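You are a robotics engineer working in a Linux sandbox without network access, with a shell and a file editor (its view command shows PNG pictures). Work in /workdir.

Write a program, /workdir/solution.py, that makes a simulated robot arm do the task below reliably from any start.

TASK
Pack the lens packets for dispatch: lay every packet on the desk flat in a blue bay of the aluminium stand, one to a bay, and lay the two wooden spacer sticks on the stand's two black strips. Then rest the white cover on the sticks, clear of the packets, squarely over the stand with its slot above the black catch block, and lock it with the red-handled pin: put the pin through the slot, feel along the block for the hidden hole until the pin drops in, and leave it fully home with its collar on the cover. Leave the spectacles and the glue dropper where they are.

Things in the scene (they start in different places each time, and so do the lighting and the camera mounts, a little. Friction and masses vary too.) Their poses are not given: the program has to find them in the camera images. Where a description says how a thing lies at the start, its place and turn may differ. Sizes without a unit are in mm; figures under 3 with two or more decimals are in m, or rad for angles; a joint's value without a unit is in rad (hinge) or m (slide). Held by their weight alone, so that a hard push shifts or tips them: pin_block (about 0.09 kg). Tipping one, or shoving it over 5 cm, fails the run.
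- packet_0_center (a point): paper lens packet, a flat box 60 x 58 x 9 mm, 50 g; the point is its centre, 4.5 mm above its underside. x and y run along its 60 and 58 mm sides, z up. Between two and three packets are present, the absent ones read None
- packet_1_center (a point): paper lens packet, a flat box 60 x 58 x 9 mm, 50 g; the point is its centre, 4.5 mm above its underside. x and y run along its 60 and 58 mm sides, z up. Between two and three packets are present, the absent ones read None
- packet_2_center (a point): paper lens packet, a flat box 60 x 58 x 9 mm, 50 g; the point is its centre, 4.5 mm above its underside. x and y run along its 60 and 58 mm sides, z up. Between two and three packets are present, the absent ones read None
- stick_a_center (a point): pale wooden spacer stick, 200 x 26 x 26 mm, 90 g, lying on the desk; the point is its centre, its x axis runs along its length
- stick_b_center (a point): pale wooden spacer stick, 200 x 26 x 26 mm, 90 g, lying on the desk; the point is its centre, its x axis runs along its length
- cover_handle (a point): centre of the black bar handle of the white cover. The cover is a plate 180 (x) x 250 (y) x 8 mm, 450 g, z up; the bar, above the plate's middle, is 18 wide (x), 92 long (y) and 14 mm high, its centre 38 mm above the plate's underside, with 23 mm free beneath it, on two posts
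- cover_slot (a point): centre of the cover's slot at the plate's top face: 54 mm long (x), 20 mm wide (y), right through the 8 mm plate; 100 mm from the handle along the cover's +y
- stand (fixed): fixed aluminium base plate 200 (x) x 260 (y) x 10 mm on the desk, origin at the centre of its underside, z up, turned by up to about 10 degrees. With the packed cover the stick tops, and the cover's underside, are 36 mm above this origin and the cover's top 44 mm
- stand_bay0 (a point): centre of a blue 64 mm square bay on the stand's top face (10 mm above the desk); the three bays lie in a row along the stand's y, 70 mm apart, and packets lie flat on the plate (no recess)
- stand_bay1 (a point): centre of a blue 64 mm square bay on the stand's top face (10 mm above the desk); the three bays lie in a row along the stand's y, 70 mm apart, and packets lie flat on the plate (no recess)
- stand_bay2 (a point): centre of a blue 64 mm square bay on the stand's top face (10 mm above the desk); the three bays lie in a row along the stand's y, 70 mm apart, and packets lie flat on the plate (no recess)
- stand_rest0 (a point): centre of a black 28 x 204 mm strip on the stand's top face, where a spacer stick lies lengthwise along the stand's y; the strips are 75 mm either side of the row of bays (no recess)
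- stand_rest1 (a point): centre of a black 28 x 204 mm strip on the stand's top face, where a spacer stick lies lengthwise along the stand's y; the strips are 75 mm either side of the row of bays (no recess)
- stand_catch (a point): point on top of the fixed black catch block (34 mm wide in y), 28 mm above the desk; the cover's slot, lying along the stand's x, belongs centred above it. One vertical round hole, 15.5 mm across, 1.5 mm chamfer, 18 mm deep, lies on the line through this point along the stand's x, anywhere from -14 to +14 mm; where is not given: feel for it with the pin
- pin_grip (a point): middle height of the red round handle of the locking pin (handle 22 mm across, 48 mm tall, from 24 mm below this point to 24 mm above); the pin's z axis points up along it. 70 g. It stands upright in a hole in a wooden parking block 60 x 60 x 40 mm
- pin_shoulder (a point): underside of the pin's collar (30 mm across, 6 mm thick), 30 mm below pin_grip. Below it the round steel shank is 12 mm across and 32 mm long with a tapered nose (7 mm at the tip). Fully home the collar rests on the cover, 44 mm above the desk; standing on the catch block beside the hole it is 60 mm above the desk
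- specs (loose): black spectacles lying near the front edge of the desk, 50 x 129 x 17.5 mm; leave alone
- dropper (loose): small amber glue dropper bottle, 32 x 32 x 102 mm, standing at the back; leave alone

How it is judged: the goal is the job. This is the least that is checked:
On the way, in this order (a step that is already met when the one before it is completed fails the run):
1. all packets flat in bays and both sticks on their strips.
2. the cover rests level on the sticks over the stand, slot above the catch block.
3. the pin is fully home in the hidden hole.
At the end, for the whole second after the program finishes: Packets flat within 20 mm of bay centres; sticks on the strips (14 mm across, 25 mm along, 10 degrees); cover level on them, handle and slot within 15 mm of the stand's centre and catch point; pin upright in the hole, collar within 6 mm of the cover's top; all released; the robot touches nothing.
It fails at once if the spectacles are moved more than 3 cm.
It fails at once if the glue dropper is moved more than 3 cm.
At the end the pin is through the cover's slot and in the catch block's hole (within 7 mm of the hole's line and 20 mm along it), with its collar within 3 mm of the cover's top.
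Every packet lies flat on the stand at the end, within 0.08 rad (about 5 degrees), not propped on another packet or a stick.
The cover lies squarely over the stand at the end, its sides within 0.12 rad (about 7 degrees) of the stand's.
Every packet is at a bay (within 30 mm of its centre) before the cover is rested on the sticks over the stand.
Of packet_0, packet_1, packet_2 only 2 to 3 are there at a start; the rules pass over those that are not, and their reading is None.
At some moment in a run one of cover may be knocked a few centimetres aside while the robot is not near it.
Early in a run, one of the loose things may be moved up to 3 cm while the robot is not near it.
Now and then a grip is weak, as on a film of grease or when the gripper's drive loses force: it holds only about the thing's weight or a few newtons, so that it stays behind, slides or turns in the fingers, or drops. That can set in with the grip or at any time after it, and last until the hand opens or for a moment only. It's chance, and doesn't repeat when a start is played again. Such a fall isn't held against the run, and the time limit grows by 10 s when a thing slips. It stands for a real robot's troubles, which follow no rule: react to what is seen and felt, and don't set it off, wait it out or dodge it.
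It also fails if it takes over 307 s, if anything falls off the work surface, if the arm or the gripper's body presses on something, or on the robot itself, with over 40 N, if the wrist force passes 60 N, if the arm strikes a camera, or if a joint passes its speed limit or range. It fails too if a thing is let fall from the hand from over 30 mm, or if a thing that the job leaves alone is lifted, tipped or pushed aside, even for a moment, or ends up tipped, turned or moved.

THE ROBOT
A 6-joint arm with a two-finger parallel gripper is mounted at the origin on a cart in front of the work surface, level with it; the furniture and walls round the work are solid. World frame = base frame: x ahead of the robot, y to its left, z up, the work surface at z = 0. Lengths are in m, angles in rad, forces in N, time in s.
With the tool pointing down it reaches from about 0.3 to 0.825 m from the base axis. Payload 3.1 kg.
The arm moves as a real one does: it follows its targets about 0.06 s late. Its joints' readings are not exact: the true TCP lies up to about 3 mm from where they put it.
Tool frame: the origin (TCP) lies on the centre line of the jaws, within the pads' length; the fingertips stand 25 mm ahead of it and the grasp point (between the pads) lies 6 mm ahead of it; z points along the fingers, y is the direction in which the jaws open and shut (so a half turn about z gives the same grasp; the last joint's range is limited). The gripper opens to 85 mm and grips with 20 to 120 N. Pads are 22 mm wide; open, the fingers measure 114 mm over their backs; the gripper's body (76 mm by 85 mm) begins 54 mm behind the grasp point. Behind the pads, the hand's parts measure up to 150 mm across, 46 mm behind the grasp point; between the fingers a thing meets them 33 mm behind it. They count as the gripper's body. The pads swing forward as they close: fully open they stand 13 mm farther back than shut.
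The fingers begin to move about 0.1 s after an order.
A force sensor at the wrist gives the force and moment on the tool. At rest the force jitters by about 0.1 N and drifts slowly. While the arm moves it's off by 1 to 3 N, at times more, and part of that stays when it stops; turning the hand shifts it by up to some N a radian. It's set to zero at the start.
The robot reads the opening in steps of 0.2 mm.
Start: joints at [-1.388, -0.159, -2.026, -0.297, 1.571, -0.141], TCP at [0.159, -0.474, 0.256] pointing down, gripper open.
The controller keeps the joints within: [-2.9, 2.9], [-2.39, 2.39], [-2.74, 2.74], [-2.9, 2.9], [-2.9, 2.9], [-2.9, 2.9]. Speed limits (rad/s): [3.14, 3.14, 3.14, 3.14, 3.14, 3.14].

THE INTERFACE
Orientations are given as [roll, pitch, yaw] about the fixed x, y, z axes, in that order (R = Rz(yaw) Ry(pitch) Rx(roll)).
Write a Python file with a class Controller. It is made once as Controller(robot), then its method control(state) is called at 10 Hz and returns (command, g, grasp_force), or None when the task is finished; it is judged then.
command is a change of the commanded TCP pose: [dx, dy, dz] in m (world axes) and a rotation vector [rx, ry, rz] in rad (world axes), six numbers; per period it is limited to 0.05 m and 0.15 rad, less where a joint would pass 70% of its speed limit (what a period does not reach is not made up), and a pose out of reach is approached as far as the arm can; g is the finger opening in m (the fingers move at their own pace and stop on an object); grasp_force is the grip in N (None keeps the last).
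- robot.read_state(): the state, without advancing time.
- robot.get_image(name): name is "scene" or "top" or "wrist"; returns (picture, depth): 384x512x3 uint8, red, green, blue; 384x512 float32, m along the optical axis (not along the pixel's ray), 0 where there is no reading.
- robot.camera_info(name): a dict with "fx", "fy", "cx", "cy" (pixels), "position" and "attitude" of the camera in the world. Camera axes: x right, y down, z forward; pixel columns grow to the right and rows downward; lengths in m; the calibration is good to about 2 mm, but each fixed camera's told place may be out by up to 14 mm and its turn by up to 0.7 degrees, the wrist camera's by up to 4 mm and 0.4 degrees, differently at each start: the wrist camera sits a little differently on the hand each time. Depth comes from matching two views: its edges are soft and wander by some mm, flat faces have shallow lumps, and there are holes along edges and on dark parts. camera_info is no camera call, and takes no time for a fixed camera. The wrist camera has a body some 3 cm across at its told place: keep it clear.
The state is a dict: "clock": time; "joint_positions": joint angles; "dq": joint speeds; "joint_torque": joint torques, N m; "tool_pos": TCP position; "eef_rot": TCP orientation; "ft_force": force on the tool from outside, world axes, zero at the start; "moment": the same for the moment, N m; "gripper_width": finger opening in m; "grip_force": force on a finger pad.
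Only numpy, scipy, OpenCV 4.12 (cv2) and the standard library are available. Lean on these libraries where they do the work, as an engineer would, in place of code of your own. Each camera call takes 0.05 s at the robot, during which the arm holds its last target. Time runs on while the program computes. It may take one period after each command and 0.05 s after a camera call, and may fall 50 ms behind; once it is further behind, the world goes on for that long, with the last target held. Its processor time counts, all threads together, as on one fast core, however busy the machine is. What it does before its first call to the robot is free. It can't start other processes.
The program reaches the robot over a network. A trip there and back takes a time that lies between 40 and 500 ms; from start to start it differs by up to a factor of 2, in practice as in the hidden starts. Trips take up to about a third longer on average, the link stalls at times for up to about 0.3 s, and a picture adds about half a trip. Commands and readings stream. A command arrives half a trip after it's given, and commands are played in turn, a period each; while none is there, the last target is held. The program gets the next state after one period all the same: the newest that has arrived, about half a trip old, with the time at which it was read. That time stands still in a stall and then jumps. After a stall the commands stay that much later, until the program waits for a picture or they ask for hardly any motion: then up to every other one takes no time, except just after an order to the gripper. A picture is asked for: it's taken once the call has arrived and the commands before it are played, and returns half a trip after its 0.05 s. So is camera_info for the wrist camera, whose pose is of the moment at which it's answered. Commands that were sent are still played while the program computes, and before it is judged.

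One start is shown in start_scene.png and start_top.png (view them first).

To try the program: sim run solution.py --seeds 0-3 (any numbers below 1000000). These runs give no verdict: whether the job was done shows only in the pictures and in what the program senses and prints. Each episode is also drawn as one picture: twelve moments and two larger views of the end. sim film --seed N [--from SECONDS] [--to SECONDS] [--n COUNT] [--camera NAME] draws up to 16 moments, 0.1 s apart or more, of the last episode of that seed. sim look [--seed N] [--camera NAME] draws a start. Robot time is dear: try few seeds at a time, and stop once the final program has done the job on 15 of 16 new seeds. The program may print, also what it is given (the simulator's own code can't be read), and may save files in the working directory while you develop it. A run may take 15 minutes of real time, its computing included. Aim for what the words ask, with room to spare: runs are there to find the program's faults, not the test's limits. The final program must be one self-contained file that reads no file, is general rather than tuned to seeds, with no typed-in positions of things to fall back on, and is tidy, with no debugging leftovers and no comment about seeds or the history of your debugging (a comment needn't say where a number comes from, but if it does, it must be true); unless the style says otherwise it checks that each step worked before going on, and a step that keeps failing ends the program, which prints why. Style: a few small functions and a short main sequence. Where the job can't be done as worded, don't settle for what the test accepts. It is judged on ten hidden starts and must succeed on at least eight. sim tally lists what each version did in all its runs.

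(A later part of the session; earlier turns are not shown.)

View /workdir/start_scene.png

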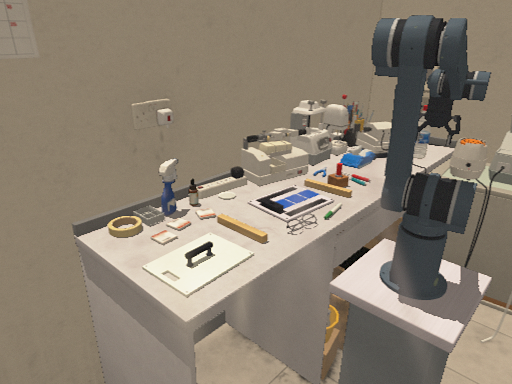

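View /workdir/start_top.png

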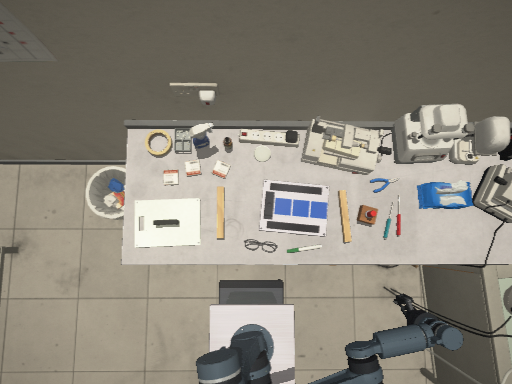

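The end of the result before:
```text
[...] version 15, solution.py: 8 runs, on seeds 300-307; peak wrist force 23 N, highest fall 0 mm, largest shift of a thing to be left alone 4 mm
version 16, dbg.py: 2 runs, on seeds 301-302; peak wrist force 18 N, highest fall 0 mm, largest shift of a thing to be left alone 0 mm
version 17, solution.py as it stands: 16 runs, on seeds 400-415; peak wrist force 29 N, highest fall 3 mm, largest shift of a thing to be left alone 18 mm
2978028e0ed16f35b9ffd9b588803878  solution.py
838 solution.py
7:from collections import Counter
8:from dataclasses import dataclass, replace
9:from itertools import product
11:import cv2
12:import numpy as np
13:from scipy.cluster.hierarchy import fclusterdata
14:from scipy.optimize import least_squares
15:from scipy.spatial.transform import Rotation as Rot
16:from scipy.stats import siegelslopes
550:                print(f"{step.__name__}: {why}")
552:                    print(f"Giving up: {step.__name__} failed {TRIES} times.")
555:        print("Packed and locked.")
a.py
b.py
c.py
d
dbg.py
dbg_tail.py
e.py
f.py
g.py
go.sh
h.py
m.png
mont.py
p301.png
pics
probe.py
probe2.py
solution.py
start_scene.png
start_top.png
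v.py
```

```bash
cd /workdir; sim --help; sim tally --help; sim film --help; ls -t pics | head -30; cat mont.py
```

```bash
cd /workdir; sed -n 1,430p solution.py
```

```bash
cd /workdir; sed -n 430,840p solution.py
```

```text
usage: sim [-h] {run,look,film,tally} ...

positional arguments:
  {run,look,film,tally}

options:
  -h, --help            show this help message and exit
usage: sim tally [-h] [program]

positional arguments:
  program

options:
  -h, --help  show this help message and exit
usage: sim film [-h] [--seed SEED] [--from START] [--to STOP] [--n N]
                [--camera CAMERA]

options:
  -h, --help       show this help message and exit
  --seed SEED
  --from START
  --to STOP
  --n N
  --camera CAMERA
film_60_415.png
film_60_414.png
film_60_413.png
film_60_412.png
film_56_411.png
film_56_410.png
film_56_409.png
film_56_408.png
film_52_407.png
film_52_406.png
film_52_405.png
film_52_404.png
film_48_403.png
film_48_402.png
film_48_401.png
film_48_400.png
film_44_302.png
film_44_301.png
film_42_307.png
film_42_306.png
film_42_305.png
film_42_304.png
part_7_301.png
film_38_303.png
film_38_302.png
film_38_301.png
film_38_300.png
film_34_201.png
film_33_203.png
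film_33_202.png
import cv2,sys,glob,numpy as np
t=[]
for s in sys.argv[1:]:
    I=cv2.imread(sorted(glob.glob(f'pics/film_*_{s}.png'))[-1])
    first=cv2.resize(np.vstack([I[:225,:300],I[450:675,:300]]),(300,450))
    a=np.hstack([first,I[675:,:600],cv2.resize(I[790:1015,730:1080],(700,450))]);cv2.putText(a,s,(320,60),0,1,(0,0,255),2);t.append(a)
cv2.imwrite('m.png',np.vstack(t))
```

```text
"""Pack the lens packets, lay the spacer sticks, rest the cover on them and lock it with the pin.

Everything is found with the wrist camera, as flat top faces in a height map of the desk.
The steps are generators that yield one robot command per period. What was last seen decides
the next step, so a thing that slips or is knocked aside is simply dealt with again.
"""
from collections import Counter
from dataclasses import dataclass, replace
from itertools import product

import cv2
import numpy as np
from scipy.cluster.hierarchy import fclusterdata
from scipy.optimize import least_squares
from scipy.spatial.transform import Rotation as Rot
from scipy.stats import siegelslopes

QUARTER = np.pi / 2
DOWN = Rot.from_euler("x", np.pi)  # from a level frame to the tool pointing down
UP = np.array([0, 0, 1.0, 0, 0, 0])
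TIP = 0.025        # shut fingertips ahead of the TCP
HOVER = 0.30       # TCP height for close looks and free travel
PIN_TRAVEL = 0.17  # TCP height at which the held pin clears the cover's handle
CELL = 0.0015      # resolution of the height map
TRIES = 5          # failures in a row of one step that end the program
SURVEY = [(0.55, y, 0.40, 0, 0, -QUARTER) for y in (-0.42, -0.17, 0.08, 0.33)]  # views across the desk

# The stand's layout in its own frame, and the pin's lengths.
PLATE_TOP, BLOCK_TOP, COVER_TOP = 0.010, 0.028, 0.044
BAYS_Y, STRIPS_X, SLOT_Y = (-0.095, -0.025, 0.045), (-0.075, 0.075), 0.100
PIN_LENGTH, HANDLE, SHANK = 0.086, 0.048, 0.032
BAND, BAND_OFFSET = (0.012, 0.052), 0.0213  # a packet's red band, and its distance from the centre

# Range of hue and least saturation, on OpenCV's scales.
COLOURS = {"red": (-10, 7, 70), "band": (-10, 12, 55), "wood": (8, 35, 45), "blue": (98, 125, 80)}


@dataclass
class Kind:
    """A kind of thing, and how it is gripped."""
    size: tuple           # x, y, z; the jaws close along x
    width: float          # between the jaws
    opening: float        # of the jaws on the way in and out
    bite: float           # of the fingertips below the top face
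    force: float
    guard: float = 0.007  # the last stretch of the way down to it, which is crept

    @property
    def top(self):
        """Height of the top face over the TCP, when held."""
        return self.bite - fingertips(self.width)


KINDS = {"packet": Kind((0.059, 0.059, 0.009), 0.059, 0.072, 0.007, 40),
         "stick": Kind((0.026, 0.200, 0.026), 0.026, 0.042, 0.015, 60, guard=0.016),
         "cover": Kind((0.180, 0.250, 0.008), 0.018, 0.040, -0.016, 90, guard=0.024),
         "pin": Kind((0.022, 0.022, PIN_LENGTH), 0.022, 0.040, 0.036, 60),
         "fallen pin": Kind((0.022, HANDLE, 0.026), 0.022, 0.040, 0.019, 60)}


class Mishap(Exception):
    """An attempt went wrong, and may be made again."""


@dataclass
class Thing:
    """A thing, or a place for one: the centre and attitude of its top face, z from the desk."""
    kind: str
    pos: np.ndarray
    rot: Rot
    floor: float  # the desk's height here, in the arm's readings

    @property
    def yaw(self):
        return self.rot.as_euler("xyz")[2]

    @property
    def tilt(self):
        return np.arccos(min(1.0, self.rot.as_matrix()[2, 2]))

    def local(self, points):
        return (points - self.pos) @ self.rot.as_matrix()

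    def place(self, kind, x, y, top):
        """A place at x, y in this thing's frame, with its top face at the given height."""
        return Thing(kind, np.r_[(self.pos + self.rot.apply([x, y, 0]))[:2], top], self.rot, self.floor)

    def is_at(self, place, reach, turn, period):
        """Whether it lies flat at a place, within a reach (x, y) and a turn (modulo its symmetry)."""
        return (np.all(abs(place.local(self.pos)) < [*reach, 0.0025]) and self.tilt < 0.05
                and abs(wrap(self.yaw - place.yaw, period)) < turn)


@dataclass
class Cloud:
    """Coloured points, levelled on the desk; floor is the desk's height in the arm's readings."""
    points: np.ndarray
    hsv: np.ndarray
    floor: float


def wrap(angle, period=2 * np.pi):
    return (angle + period / 2) % period - period / 2


def apart(a, b):
    return np.linalg.norm(a.pos - b.pos)


def about_z(angle):
    return Rot.from_euler("z", angle)


# ---------------------------------------------------------------- seeing

def fit_plane(points):
    """Coefficients of z = a x + b y + c, and the rotation from the vertical to its normal."""
    plane = np.linalg.lstsq(np.c_[points[:, :2], np.ones(len(points))], points[:, 2], rcond=None)[0]
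    return plane, Rot.align_vectors([[-plane[0], -plane[1], 1.0]], [UP[:3]])[0]


def above(points, plane):
    return points[:, 2] - points[:, :2] @ plane[:2] - plane[2]


def unproject(depth, info):
    """Each pixel's point, in world axes from the camera."""
    v, u = np.indices(depth.shape)
    rays = np.dstack([(u - info["cx"]) / info["fx"], (v - info["cy"]) / info["fy"], np.ones(u.shape)])
    return (rays * depth[..., None]) @ Rot.from_euler("xyz", info["attitude"]).as_matrix().T


def make_cloud(hsv, points, camera, ceiling):
    """The points between the desk and a ceiling that cuts off the hand, levelled on the desk."""
    seen, height = points.any(axis=2), points[..., 2] + camera[2]
    hand = cv2.dilate(np.uint8(seen & (height > ceiling)), np.ones((13, 13)))
    keep = seen & (hand == 0) & (height > -0.02)
    low = points[keep & (height < 0.02)][::20]
    plane = np.array([0, 0, np.percentile(low[:, 2], 15)])
    for _ in range(4):
        plane, tilt = fit_plane(low[abs(above(low, plane)) < 0.0025])
    levelled = points[keep] @ tilt.as_matrix() + [camera[0], camera[1], -plane[2]]
    return Cloud(levelled, hsv[keep], camera[2] + plane[2])


def coloured(hsv, colour):
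    """Which points have a colour, even where glare washes it out."""
    low, high, least = COLOURS[colour]
    hue, sat, val = hsv.astype(float).T
    return ((hue - low) % 180 < high - low) & (sat > least) & (sat * val > 15 * 255)


def faces(cloud):
    """The smooth raised patches of the height map, each as indices into the cloud."""
    index = np.flatnonzero((cloud.points[:, 2] > -0.005) & (cloud.points[:, 2] < 0.13))
    points = cloud.points[index]
    cell = np.rint((points[:, :2] - points[:, :2].min(axis=0)) / CELL).astype(int)
    shape = tuple(cell.max(axis=0) + 1)
    flat = np.ravel_multi_index(cell.T, shape)
    highest = np.zeros(shape, np.float32)
    np.maximum.at(highest.ravel(), flat, np.float32(points[:, 2]))
    on_top = points[:, 2] > cv2.dilate(highest, np.ones((3, 3))).ravel()[flat] - 0.02
    index, points, flat = index[on_top], points[on_top], flat[on_top]  # nothing from under an overhang
    count, total = (cv2.GaussianBlur(np.bincount(flat, w, np.prod(shape)).reshape(shape), (7, 7), 1.0)
                    for w in (np.ones(len(flat)), points[:, 2]))
    height = total / np.maximum(count, 1e-6)
    smooth = (np.hypot(*np.gradient(height, CELL)) < 0.6) & (height > 0.005) & (count > 0.05)
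    smooth = cv2.morphologyEx(np.uint8(smooth), cv2.MORPH_OPEN, np.ones((3, 3)))
    owner = cv2.connectedComponents(smooth, connectivity=4)[1].ravel()[flat]
    return [index[owner == k] for k in np.flatnonzero(np.bincount(owner) > 25) if k]


def outline(points):
    """Centre, attitude (y along the longer side) and sides of the rectangle round a face."""
    plane, tilt = fit_plane(points)
    points = points[above(points, plane) > -0.001]  # without the soft edges
    middle = points.mean(axis=0)
    centre, sides, angle = cv2.minAreaRect(np.float32(((points - middle) @ tilt.as_matrix())[:, :2]))
    yaw = np.radians(angle) + (QUARTER if sides[0] > sides[1] else 0)
    return middle + tilt.apply([*centre, 0]), tilt * about_z(yaw), np.sort(sides)


def fallen_pin(cloud, ridge):
    """The pin, if a red ridge is its handle lying on its side; y points away from the shank."""
    pos, rot, sides = outline(ridge)
    x, y, z = ((cloud.points - pos) @ rot.as_matrix()).T
    shank = y[(abs(x) < 0.006) & (abs(y) > 0.03) & (abs(y) < 0.055) & (abs(z + 0.005) < 0.005)]
    if sides[0] > 0.018 or not -0.014 < sides[1] - HANDLE < 0.004 or pos[2] < 0.021 or len(shank) < 20:
        return None
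    axis = rot.apply([0, -np.sign(shank.mean()), 0])
    rot = Rot.from_euler("xz", [np.arcsin(axis[2]), np.arctan2(-axis[0], axis[1])])
    return Thing("fallen pin", pos, rot, cloud.floor)


def recognise(cloud, face):
    """The thing of which a face is the top, or None."""
    points, floor = cloud.points[face], cloud.floor
    pos, rot, sides = outline(points)
    red, band, wood, blue = (coloured(cloud.hsv[face], name) for name in ("red", "band", "wood", "blue"))
    local = (points - pos) @ rot.as_matrix()

    def measures(size):  # a face comes out a few millimetres smaller than its thing
        return np.all((sides > np.array(size[:2]) - 0.016) & (sides < np.array(size[:2]) + 0.005))

    pale = np.median(cloud.hsv[face, 1]) < 80
    if measures(KINDS["packet"].size) and pale and band.mean() > 0.03 and pos[2] < 0.06:
        return Thing("packet", pos, rot, floor)
    if measures(KINDS["stick"].size) and wood.mean() > 0.6 and pos[2] > 0.02:
        return Thing("stick", pos, rot, floor)
    if measures(KINDS["pin"].size) and red.mean() > 0.8 and pos[2] > 0.08:
        return Thing("pin", pos, Rot.identity(), floor)
    if red.mean() > 0.5:
        return fallen_pin(cloud, points[red])
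    if measures(KINDS["cover"].size) and blue.mean() < 0.02:
        solid = [np.sum((abs(local[:, 0]) < 0.022) & (abs(local[:, 1] - y) < 0.007))
                 for y in (SLOT_Y, -SLOT_Y)]
        return Thing("cover", pos, rot * about_z(np.pi * np.argmin(solid)), floor)
    if sides[0] > 0.18 and blue.mean() > 0.15:
        row, along, sides = outline(points[blue & (abs(local[:, 0]) < 0.05)])
        if measures((0.064, 0.204)):  # the row of bays lies off the plate's centre, away from the catch
            yaw = along.as_euler("xyz")[2] + np.pi * (along.inv().apply(pos - row)[1] < 0)
            return Thing("stand", row, about_z(yaw), floor).place("stand", 0, -BAYS_Y[1], PLATE_TOP)
    return None


def banded_packets(cloud, face):
    """The packets in a face that runs on into others of the same height, found by their red bands."""
    red = thin_out(cloud.points[face][coloured(cloud.hsv[face], "band")], 0.002)
    if len(red) < 40:
        return []
    cells = thin_out(cloud.points[face], 0.004)
    labels, packets = fclusterdata(red[:, :2], 0.005, "distance"), []
    for label in np.flatnonzero(np.bincount(labels) >= 40):
        pos, rot, sides = outline(red[labels == label])
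        rot = about_z(rot.as_euler("xyz")[2])
        fits = []
        for side in (-1, 1):  # the packet's side of the band is filled, with least round it
            packet = Thing("packet", pos + rot.apply([side * BAND_OFFSET, 0, 0]), rot, cloud.floor)
            out = abs(packet.local(cells)[:, :2]).max(axis=1)
            if np.sum(out < 0.024) > 110 and abs(sides - BAND).max() < 0.007 and pos[2] < 0.06:
                fits.append((np.sum((out > 0.032) & (out < 0.05)), packet))
        if fits:
            packets.append(min(fits, key=lambda fit: fit[0])[1])
    return packets


def find_things(cloud):
    things = []
    for face in faces(cloud):
        thing = recognise(cloud, face)
        packets = [] if thing else banded_packets(cloud, face)
        for packet in packets:
            face = face[abs(packet.local(cloud.points[face])[:, :2]).max(axis=1) > 0.035]
        if packets and len(face) > 1000:
            thing = recognise(cloud, face)
        things += packets + ([thing] if thing else [])
    return things


def slot_is_at(place, cloud):
    """Whether the cover's top is seen on both sides of a place, and is open between them."""
    x, y, z = place.local(cloud.points).T
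    y = y[(abs(x) < 0.017) & (abs(z) < 0.002)]
    before, within, behind = (np.sum(abs(y - middle) < 0.004) for middle in (-0.018, 0, 0.018))
    return min(before, behind) > 100 + 10 * within


def measure_sag(points, kind):
    """How far the lower end of a held thing hangs below its proper place; points in the hand's frame."""
    x, y, z = points.T
    half = kind.size[1] / 2
    face = points[(x > 0) & (x < 0.8 * half) & (abs(y) < 0.3 * kind.size[0]) & (abs(z - kind.top) < 0.02)]
    if len(face) < 200:
        return 0.03
    slope, height = siegelslopes(*face[::len(face) // 100, [2, 0]].T)
    return max(0.0, kind.top - height + 1.4 * half * abs(slope))


def measure_pin(points, red, guess):
    """The held pin, from a fit of its handle; points and pin in the hand's frame."""
    points = points[red & (np.linalg.norm(points, axis=1) < 0.08) & (abs(points[:, 1]) < 0.007)][::8]
    if len(points) < 30:
        raise Mishap("the pin is not to be seen in the hand")

    def pin(x, z, pitch):
        return Thing("pin", np.array([x, 0, z]), Rot.from_euler("y", pitch), 0.0)

    def misfit(values):
        x, y, z = pin(*values).local(points).T
        return np.maximum(np.hypot(x, y) - KINDS["pin"].width / 2, abs(z + HANDLE / 2) - HANDLE / 2)

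    start = [guess.pos[0], guess.pos[2], guess.rot.as_rotvec()[1]]
    return pin(*least_squares(misfit, start, loss="soft_l1", f_scale=0.0005, x_scale=[1, 1, 30]).x)


def thin_out(points, cell=0.005):
    """The highest point in each cell of a grid."""
    points = points[np.argsort(-points[:, 2])]
    return points[np.unique(np.rint(points[:, :2] / cell) @ [1, 1e4], return_index=True)[1]]


# ---------------------------------------------------------------- planning
# A pose is x, y, z, roll, pitch, yaw; with roll and pitch zero the tool points straight down.

def attitude(pose):
    return Rot.from_euler("xyz", pose[3:])


def fingertips(width):
    """How far the fingertips stand ahead of the TCP: they swing back as the jaws open."""
    return TIP - 0.013 * (width / 0.085) ** 2.5


def wrist_turn(pose):
    """About the angle of the last joint."""
    return abs(np.arctan2(pose[1], pose[0]) - 0.14 - pose[5])


def grip_pose(thing, turn, offset=0.0):
    """The pose in which the hand holds a thing, turned about and shifted along its top face."""
    rot = (thing.rot if thing.tilt > 0.07 else about_z(thing.yaw)) * about_z(turn)
    pos = thing.pos + rot.apply([offset, 0, -KINDS[thing.kind].top])
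    return np.r_[pos + thing.floor * UP[:3], rot.as_euler("xyz")]


def pose_holding(held, place):
    """The pose that brings a held thing, given in the hand's frame, to a place."""
    rot = place.rot * held.rot.inv()
    return np.r_[place.pos - rot.apply(held.pos) + place.floor * UP[:3], rot.as_euler("xyz")]


def at_height(pose, z):
    return np.r_[pose[:2], z, pose[3:]]


def hand_boxes(width):
    """Fingers, links, knuckles, body and camera with the room above them, as corners about the TCP."""
    tip, pad = -fingertips(width), width / 2
    return [((-0.012, -pad - 0.015, tip), (0.012, pad + 0.015, 0.4)),
            ((-0.020, -pad - 0.033, tip + 0.035), (0.020, pad + 0.033, 0.4)),
            ((-0.020, -0.075, tip + 0.055), (0.020, 0.075, 0.4)),
            ((-0.040, -0.045, 0.048), (0.040, 0.045, 0.4)),
            ((0.0, -0.010, 0.095), (0.110, 0.045, 0.4))]


def clearance(pose, boxes, points):
    """The least distance from boxes that move with the hand to any point; negative inside."""
    local = (points - pose[:3]) @ attitude(pose).as_matrix()
    local = local[np.abs(local[:, :2]).max(axis=1) < 0.18]
    return min(np.maximum(low - local, local - high).max(axis=1).min(initial=1.0) for low, high in boxes)


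def plan_grip(thing, goal, obstacles, yaw):
    """The poses to take a thing in and to leave it in: roomy, near its middle, with little turning."""
    kind = KINDS[thing.kind]
    boxes = hand_boxes(kind.opening)
    crosswise = (QUARTER, -QUARTER)
    takes = crosswise + (0, np.pi) if thing.kind == "packet" else crosswise
    offsets = {"packet": (0, 0.012, -0.012), "stick": (0, 0.02, -0.02, 0.04, -0.04)}.get(thing.kind, (0,))
    options = []
    for take, leave, offset in product(takes, crosswise, offsets):
        pick, put = grip_pose(thing, take, offset), grip_pose(goal, leave, offset)
        room = [min(clearance(pose, boxes, obstacles), 0.015) for pose in (pick, put)]
        if (max(wrist_turn(pick), wrist_turn(put)) < 2.75 and min(room) > -0.006
                and (take == leave or thing.kind in ("packet", "stick"))):
            cost = (0.1 * abs(offset) + 0.02 * abs(pick[3]) - sum(room) - min(room)
                    + 0.0005 * (abs(yaw - pick[5]) + abs(pick[5] - put[5])))
            options.append((cost, pick, put))
    if not options:
        raise Mishap(f"there is no way to take the {thing.kind}")
    return min(options, key=lambda option: option[0])[1:]


def pin_yaw(pin, obstacles):
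    """The least turn of the hand that leaves it room round a standing pin."""
    boxes = hand_boxes(KINDS["pin"].opening)
    return max(np.array([0, 1, -1, 2, -2]) * np.pi / 4,
               key=lambda yaw: min(clearance(grip_pose(pin, yaw), boxes, obstacles), 0.02))


def plan_pin_grip(pin):
    """How the pin is to sit in the hand, and the pose to take it in.

    A fallen pin is taken at a slant, so that tilting the hand the other way stands it up."""
    kind = KINDS["pin"]
    held = Thing("pin", kind.top * UP[:3], Rot.identity(), 0.0)
    if pin.kind == "fallen pin":
        held.rot = Rot.from_euler("y", np.pi / 3)
        held.pos = held.rot.apply([0, 0, HANDLE / 2]) + (0.006 - TIP) * UP[:3]
        pin = Thing("pin", pin.pos + pin.rot.apply([0, HANDLE / 2, -kind.width / 2]),
                    pin.rot * Rot.from_euler("yz", [QUARTER, QUARTER]), pin.floor)
    return held, pose_holding(held, pin)


def pin_pose(held, place):
    """The pose that stands the held pin at a place; a slanted hand leans to the left."""
    turn = -QUARTER if held.tilt > 0.6 else 0.0
    return pose_holding(held, replace(place, rot=place.rot * about_z(turn)))


def plan_carry(kind, pick, put, obstacles):
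    """The lowest clear way: up, turning while moving into line with the goal, then along to it."""
    top, half = kind.top, (kind.size[1] / 2, kind.size[0] / 2)
    boxes = hand_boxes(kind.width) + [((-half[0], -half[1], top - kind.size[2]), (*half, top))]
    lowest = max(0.055 + kind.size[2] - top, pick[2] + 0.025, put[2] + 0.025)
    for z in np.arange(lowest, HOVER, 0.02):
        path = np.array([pick, put, put])
        path[:, 2], path[1, 1] = z, pick[1]
        poses = np.vstack([np.linspace(a, b, 14) for a, b in zip(path, path[1:])])
        if all(clearance(pose, boxes, obstacles) > 0.012 for pose in poses):
            break
    return path


# ---------------------------------------------------------------- moving

class Arm:
    """Keeps track of the commanded pose, and watches the wrist force and the grip while moving."""

    def __init__(self, state):
        self.state, self.opening, self.force, self.holding = state, 0.085, 40, False
        self.pose = self.reading
        self.free_force = state["ft_force"]  # what the wrist reads with nothing touched

    @property
    def reading(self):
        rot = Rot.from_euler("xyz", self.state["eef_rot"]) * DOWN.inv()
        return np.r_[self.state["tool_pos"], rot.as_euler("xyz")]

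    @property
```

```text
    @property
    def firm(self):
        return self.state["grip_force"] > 0.75 * self.force

    def pressed_since(self, before):
        """Whether two separate readings show a high force; a single one may be a mere jerk."""
        forces = np.linalg.norm([before["ft_force"], self.state["ft_force"]], axis=1)
        return self.state["clock"] > before["clock"] and forces.min() > 30

    def step(self, pose):
        turn = (attitude(pose) * attitude(self.pose).inv()).as_rotvec()
        command, self.pose = np.r_[pose[:3] - self.pose[:3], turn], np.array(pose, float)
        yield command, self.opening, self.force
        if self.holding and self.state["gripper_width"] < 0.004:
            self.holding = False
            raise Mishap("the thing slipped out of the hand")

    def wait(self, periods):
        for _ in range(periods):
            yield from self.step(self.pose)

    def settle(self, within):
        """Wait for the arm to arrive; if it comes to rest well off its target, go by its readings."""
        for waited in range(22):
            yield from self.wait(1)
            error = abs(self.reading - self.pose) * [1, 1, 1, 0.2, 0.2, 0.2]
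            if error.max() < (within if waited < 10 else 0.003) and abs(self.state["dq"]).max() < 0.02:
                return
        if error.max() > 0.004:
            self.pose = self.reading

    def move(self, *poses, within=0.0008):
        """Go through free space, smoothly from pose to pose, and settle unless within is None."""
        speed, ease = (0.2, 2.8) if self.holding else (0.3, 2.0)
        for pose in poses:
            start, way = self.pose, pose - self.pose
            length, turn = np.linalg.norm(way[:3]), np.linalg.norm(way[3:])
            periods = int(10 * max(np.hypot(length / speed, turn / 0.9), ease * np.sqrt(length))) + 1
            for share in (1 - np.cos(np.linspace(0, np.pi, periods + 1)[1:])) / 2:
                before = self.state
                yield from self.step(start + share * way)
                if self.pressed_since(before) and way[2] < 0.9 * length:
                    yield from self.step(self.reading)
                    raise Mishap("the hand ran into something")
        if within:
            yield from self.settle(within)
            self.free_force = self.state["ft_force"]

    def creep(self, z, limit=6.0, yielding=False):
        """Go down to height z; returns True if something pushes back first.

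        The target hardly gains on the arm once it leads by 1.5 mm, which bounds the force
        whatever the network's delay. If yielding, the hand gives way to sideways forces."""
        while self.reading[2] > z + 0.0002:
            push = self.state["ft_force"] - self.free_force
            if push[2] > limit or np.linalg.norm(push) > 20 or self.pose[2] < self.reading[2] - 0.005:
                yield from self.step(at_height(self.pose, self.reading[2] + 0.0003))
                yield from self.wait(3)
                return True
            aside = yielding * np.clip(0.0001 * (push[:2] - np.clip(push[:2], -2, 2)), -0.0003, 0.0003)
            down = np.clip(self.pose[2] - max(z, self.reading[2] - 0.0015), 0.0001, 0.0007)
            yield from self.step(self.pose + np.r_[aside, -0.0001 if aside.any() else -down, 0, 0, 0])
        yield from self.step(at_height(self.pose, z))
        return False

    def jaws(self, opening):
        """Move empty jaws, or let go."""
        self.opening, self.holding = opening, False
        for _ in range(20):
            yield from self.wait(1)
            if abs(self.state["gripper_width"] - opening) < 0.002:
                return

    def grip(self, kind):
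        """Close on a thing; a grip that comes out weak is taken again."""
        for _ in range(2):
            self.opening, self.force, firm = 0.0, kind.force, 0
            for _ in range(15):
                yield from self.wait(1)
                firm = firm + 1 if self.firm else 0
                if firm == 3 and abs(self.state["gripper_width"] - kind.width) < 0.005:
                    self.holding = True
                    return
            yield from self.jaws(kind.opening)
        raise Mishap("the jaws got no proper grip")

    def withdraw(self):
        """Set down whatever is held, open a little and rise."""
        if self.holding:
            self.holding = False
            yield from self.creep(TIP, limit=8.0, yielding=True)
        if self.opening == 0:
            yield from self.jaws(min(0.085, self.state["gripper_width"] + 0.016))
        yield from self.move(at_height(self.pose, max(HOVER, self.pose[2])), within=None)


# ---------------------------------------------------------------- the job

class Controller:
    def __init__(self, robot):
        self.robot, self.arm = robot, Arm(robot.read_state())
        self.camera_shift = np.zeros(3)  # true less told place of the wrist camera, on the hand
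        self.things, self.tall = [], np.zeros((0, 3))
        self.stand = self.cover_home = self.pin_home = None
        self.packet_count, self.surveyed = 2, False
        self.commands = self.run()

    def control(self, state):
        self.arm.state = state
        return next(self.commands, None)

    def run(self):
        failures, step = Counter(), self.survey
        while step:
            try:
                yield from step()
                done, step = step, self.next_step()
                failures[done] = 0
            except Mishap as why:
                failures[step] += 1
                print(f"{step.__name__}: {why}")
                if failures[step] == TRIES:
                    print(f"Giving up: {step.__name__} failed {TRIES} times.")
                    return
                step = self.survey
        print("Packed and locked.")

    def next_step(self):
        """The step that what was last seen calls for; None when all is done."""
        if not self.stand:
            return self.calibrate
        cover = self.the("cover")
        if self.seated(cover):
            return None if self.locked() else self.lock
        if self.over_stand(cover):
            return self.lock if self.locked() else self.uncover
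        if self.loose("packet"):
            return self.pack_packet
        if self.loose("stick"):
            return self.lay_stick
        if not self.surveyed:  # nothing may be left out when the cover goes on
            return self.survey
        if len(self.all("packet")) < self.packet_count or len(self.all("stick")) < 2:
            raise Mishap("a packet or a stick is missing")
        return self.rest_cover

    # What is where

    def all(self, kind):
        return [thing for thing in self.things if thing.kind == kind]

    def the(self, kind):
        if not self.all(kind):
            raise Mishap(f"the {kind} is not to be seen")
        return self.all(kind)[0]

    def places(self, kind):
        spots = [(0, y) for y in BAYS_Y] if kind == "packet" else [(x, 0) for x in STRIPS_X]
        return [self.stand.place(kind, x, y, PLATE_TOP + KINDS[kind].size[2]) for x, y in spots]

    def loose(self, kind):
        """The packets or sticks that do not lie well at a place of theirs."""
        limits = ((0.008, 0.010), 0.15, QUARTER) if kind == "packet" else ((0.007, 0.014), 0.06, np.pi)
        return [thing for thing in self.all(kind)
                if not any(thing.is_at(place, *limits) for place in self.places(kind))]

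    def over_stand(self, cover):
        """Whether the cover is on the stand, wholly or in part."""
        return cover.pos[2] > 0.0105 and apart(cover, self.stand) < 0.3

    def seated(self, cover):
        catch = self.stand.place("cover", 0, SLOT_Y, COVER_TOP)
        slot = cover.place("cover", 0, SLOT_Y, cover.pos[2])
        return cover.tilt < 0.02 and slot.is_at(catch, (0.007, 0.005), 0.05, 2 * np.pi)

    def locked(self):
        home = self.stand.place("pin", 0, SLOT_Y, COVER_TOP + PIN_LENGTH - SHANK)
        return any(pin.is_at(home, (0.02, 0.007), np.pi, np.pi) for pin in self.all("pin"))

    # Looking

    def picture(self):
        """Colours and points (from the camera) of the wrist camera's pixels, and the camera's place."""
        rgb, depth = self.robot.get_image("wrist")
        info = self.robot.camera_info("wrist")
        self.arm.state = self.robot.read_state()
        camera = info["position"] + attitude(self.arm.pose).apply(self.camera_shift)
        return cv2.cvtColor(rgb, cv2.COLOR_RGB2HSV), unproject(cv2.medianBlur(depth, 3), info), camera

    def in_hand(self):
        """The wrist camera's points in the hand's frame, and which of them are red."""
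        hsv, points, camera = self.picture()
        pose = self.arm.reading
        points = (points.reshape(-1, 3) + camera - pose[:3]) @ attitude(pose).as_matrix()
        return points, coloured(hsv.reshape(-1, 3), "red")

    def view(self, pose):
        """The cloud seen from a pose; what is tall in it is remembered as an obstacle."""
        if not self.arm.holding:
            self.arm.opening = 0.085
        yield from self.arm.move(np.array(pose), within=0.002)
        cloud = make_cloud(*self.picture(), ceiling=pose[2] - 0.085)
        self.tall = thin_out(np.vstack([self.tall, cloud.points[cloud.points[:, 2] > 0.05]]))
        return cloud

    def look_at(self, thing, yaw):
        """The cloud and the things seen from above a thing."""
        x, y, _ = thing.pos + about_z(yaw).apply([0.01, 0, 0])
        z = HOVER + 0.08 if thing.kind == "cover" else HOVER
        cloud = yield from self.view((x, y, z, 0, 0, yaw))
        return cloud, find_things(cloud)

    def find_again(self, thing, yaw):
        """A close look at a thing: where it is now, and what stands round it."""
        cloud, seen = yield from self.look_at(thing, yaw)
        reach = 0.045 if thing.kind == "packet" else 0.12
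        near = [other for other in seen if other.kind == thing.kind and apart(other, thing) < reach]
        if not near:
            raise Mishap(f"the {thing.kind} is not where it was")
        return min(near, key=lambda other: apart(other, thing)), cloud

    def survey(self):
        """Free the hand and find everything on the desk afresh."""
        yield from self.arm.withdraw()
        self.tall, clouds = self.tall[:0], []
        for pose in SURVEY if self.arm.pose[1] < 0 else SURVEY[::-1]:
            clouds.append((yield from self.view(pose)))
        self.things = find_things(Cloud(np.vstack([cloud.points for cloud in clouds]),
                                        np.vstack([cloud.hsv for cloud in clouds]), clouds[0].floor))
        self.packet_count, self.surveyed = max(self.packet_count, len(self.all("packet"))), True
        self.cover_home = self.cover_home or self.the("cover")
        if self.stand and apart(self.the("cover"), self.stand) < 0.04:
            yield from self.inspect_stand(self.the("cover"))

    def inspect_stand(self, moved):
        """Look at the stand, and go by that for all that is on it and for the thing just moved."""
        def on_stand(thing):
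            return np.all(abs(self.stand.local(thing.pos)[:2]) < [0.10, 0.13])

        yaw = self.stand.yaw if moved.kind == "cover" else self.arm.pose[5]
        _, seen = yield from self.look_at(self.stand, yaw)
        self.things = ([thing for thing in self.things if thing is not moved and not on_stand(thing)]
                       + [thing for thing in seen if on_stand(thing)])

    def calibrate(self):
        """Find the camera's true place from two opposite views of the stand and a touch on it."""
        stand, views = self.the("stand"), []
        for yaw in (-QUARTER, QUARTER):
            views.append((yield from self.find_again(stand, yaw))[0])
        first, second = views
        stand = Thing("stand", (first.pos + second.pos) / 2, Rot.concatenate([first.rot, second.rot]).mean(),
                      (first.floor + second.floor) / 2)
        expected = np.r_[stand.pos[:2], stand.floor + PLATE_TOP + TIP, 0, 0, QUARTER]
        self.arm.opening = 0.0
        yield from self.arm.move(expected + 0.009 * UP)
        if not (yield from self.arm.creep(expected[2] - 0.009)):
            raise Mishap("the fingers did not meet the stand")
        rise = self.arm.pose[2] - 0.0003 - expected[2]
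        self.camera_shift += about_z(-QUARTER).apply(stand.pos - second.pos) + rise * UP[:3]
        stand.floor += rise
        self.stand = stand
        yield from self.arm.withdraw()

    # Handling

    def obstacles(self, thing, cloud=None):
        """All that is tall or close by, but for the thing itself, in the arm's readings."""
        points = self.tall
        if cloud:
            points = np.vstack([points, thin_out(cloud.points[cloud.points[:, 2] > 0.005])])
        half = np.array(KINDS[thing.kind].size[:2]) / 2
        own = np.all(abs(thing.local(points)[:, :2]) < half + 0.005, axis=1)
        return points[~own] + thing.floor * UP[:3]

    def take(self, kind, pose):
        """Come straight down to a pose, feeling the last stretch, and grip."""
        self.arm.opening, self.surveyed = kind.opening, False
        yield from self.arm.move(at_height(pose, HOVER), pose + kind.guard * UP)
        if (yield from self.arm.creep(pose[2])):
            raise Mishap("the fingers landed on something")
        yield from self.arm.grip(kind)

    def set_down(self, kind, pose):
        """Lower the held thing from above a pose, allowing for how it hangs, and let it go."""
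        sag = measure_sag(self.in_hand()[0], kind)
        yield from self.arm.move(at_height(pose, min(self.arm.pose[2], pose[2] + sag + 0.004)))
        yield from self.arm.creep(pose[2] + 0.0005, limit=10.0)
        if self.arm.pose[2] > pose[2] + 0.004:  # a light grip lets it swing level
            self.arm.force = 20
            yield from self.arm.creep(pose[2] + 0.0005, limit=14.0)
        yield from self.arm.jaws(kind.opening)
        yield from self.arm.withdraw()

    def transfer(self, thing, goal):
        """Look at a thing closely, take it, and set it down at the goal."""
        kind, yaw = KINDS[thing.kind], wrap(thing.yaw, np.pi)
        if thing.kind != "cover":
            yaw = plan_grip(thing, goal, self.obstacles(thing), self.arm.pose[5])[0][5]
        thing, cloud = yield from self.find_again(thing, yaw)
        pick, put = plan_grip(thing, goal, self.obstacles(thing, cloud), yaw)
        lifted, *onward = plan_carry(kind, pick, put, self.obstacles(thing))
        yield from self.take(kind, pick)
        yield from self.arm.move(at_height(lifted, pick[2] + 0.025), within=0.003)
        if measure_sag(self.in_hand()[0], kind) > 0.015 or not self.arm.firm:
            yield from self.set_down(kind, pick)
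            raise Mishap(f"the grip on the {thing.kind} is weak")
        yield from self.arm.move(lifted, *onward, within=0.003)
        yield from self.set_down(kind, put)

    def load(self, thing, places):
        """Bring a packet or stick to the first of the places that is free, and check it."""
        others = [other for other in self.all(thing.kind) if other is not thing]
        goal = next((place for place in places
                     if all(apart(other, place) > 0.055 for other in others)), None)
        if not goal:
            raise Mishap(f"no place is free for the {thing.kind}")
        left = len(self.loose(thing.kind)) - 1
        yield from self.transfer(thing, goal)
        yield from self.inspect_stand(thing)
        if len(self.loose(thing.kind)) > left or len(self.all(thing.kind)) <= len(others):
            raise Mishap(f"the {thing.kind} did not come to lie well")

    def pack_packet(self):
        packet = min(self.loose("packet"), key=lambda thing: apart(thing, self.stand))
        yield from self.load(packet, self.places("packet"))

    def lay_stick(self):
        """A stick from the left goes to the far strip, on a way that keeps off the desk's front."""
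        stick = max(self.loose("stick"), key=lambda thing: thing.pos[1])
        x, y, _ = self.stand.local(stick.pos)
        far_first = x > 0 if abs(y) < 0.13 else y > 0
        yield from self.load(stick, self.places("stick")[::-1 if far_first else 1])

    def rest_cover(self):
        cover = self.the("cover")
        yield from self.transfer(cover, self.stand.place("cover", 0, 0, COVER_TOP))
        yield from self.inspect_stand(cover)
        if not self.seated(self.the("cover")):
            raise Mishap("the cover did not come to rest squarely")

    def uncover(self):
        """Take a misplaced cover back to the desk, so that what is under it can be checked."""
        yield from self.transfer(self.the("cover"), replace(self.cover_home, floor=self.stand.floor))
        yield from self.survey()

    def draw_pin(self, pin):
        """Take the pin and lift it; returns how it sits in the hand."""
        if pin.kind == "fallen pin":  # the slanted hand needs room, as where the cover lay
            spot = Thing(pin.kind, np.r_[self.cover_home.pos[:2], 0.027], about_z(np.pi), self.stand.floor)
            if apart(pin, spot) > 0.05 or abs(wrap(pin.yaw - spot.yaw)) > 0.4:
                yield from self.transfer(pin, spot)
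                pin = spot
            pin, _ = yield from self.find_again(pin, -QUARTER)
        else:
            yaw = pin_yaw(pin, self.obstacles(pin))
            pin, _ = yield from self.find_again(pin, yaw)
            pin.rot = about_z(yaw)
        planned, pose = plan_pin_grip(pin)
        yield from self.take(KINDS["pin"], pose)
        yield from self.arm.move(pose + 0.02 * UP)
        held = measure_pin(*self.in_hand(), planned)
        self.pin_home = self.pin_home or pin.place("pin", held.pos[0], 0, pin.pos[2])
        if apart(held, planned) > 0.012 or not self.arm.firm:
            raise Mishap("the grip on the pin is weak")
        yield from self.arm.move(at_height(pose, PIN_TRAVEL), within=None)
        return held

    def lock(self):
        """Bring the pin home if the slot is still above the catch; if not, it goes back to its block."""
        pin = self.the("pin" if self.all("pin") or not self.all("fallen pin") else "fallen pin")
        held = yield from self.draw_pin(pin)
        catch = self.stand.place("cover", 0, SLOT_Y, COVER_TOP)
        yaw = pin_pose(held, catch)[5]
        x, y, _ = catch.pos + about_z(yaw).apply([-0.03, 0, 0])
        ready = slot_is_at(catch, (yield from self.view((x, y, PIN_TRAVEL, 0, 0, yaw))))
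        if not (ready and (yield from self.feel_for_hole(held))):
            parked = pin_pose(measure_pin(*self.in_hand(), held), self.pin_home)
            yield from self.arm.move(at_height(self.arm.pose, PIN_TRAVEL), at_height(parked, PIN_TRAVEL),
                                     parked + (SHANK + 0.004) * UP)
            yield from self.arm.withdraw()
            raise Mishap("the pin found no hole" if ready else "the cover has moved")
        yield from self.arm.jaws(KINDS["pin"].opening)
        yield from self.arm.withdraw()
        yield from self.inspect_stand(pin)
        if not self.locked():
            raise Mishap("the pin is not home")

    def feel_for_hole(self, held):
        """Put the pin through the slot and probe along the block; returns whether it went home."""
        def standing(x):
            return pin_pose(held, self.stand.place("pin", x, SLOT_Y, BLOCK_TOP + PIN_LENGTH))

        drop = BLOCK_TOP + SHANK - COVER_TOP
        held = measure_pin(*self.in_hand(), held)
        yield from self.arm.move(standing(0) + 0.05 * UP, standing(0) + 0.02 * UP)
        if (yield from self.arm.creep(standing(0)[2] + 0.004, yielding=True)):
            return False
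        for x in (0, 0.006, 0.012, -0.006, -0.012, -0.016, 0.016):
            clear = standing(x) + 0.004 * UP
            yield from self.arm.move(at_height(self.arm.pose, clear[2]), clear)
            for limit in (5.0, 12.0):  # more force only once the nose is in
                yield from self.arm.creep(standing(x)[2] - drop - 0.003, limit, yielding=True)
                held = measure_pin(*self.in_hand(), held)
                depth = standing(x)[2] - self.arm.reading[2]
                if depth > drop - 0.0025:
                    return True
                if depth < 0.003:
                    break
        return False
```

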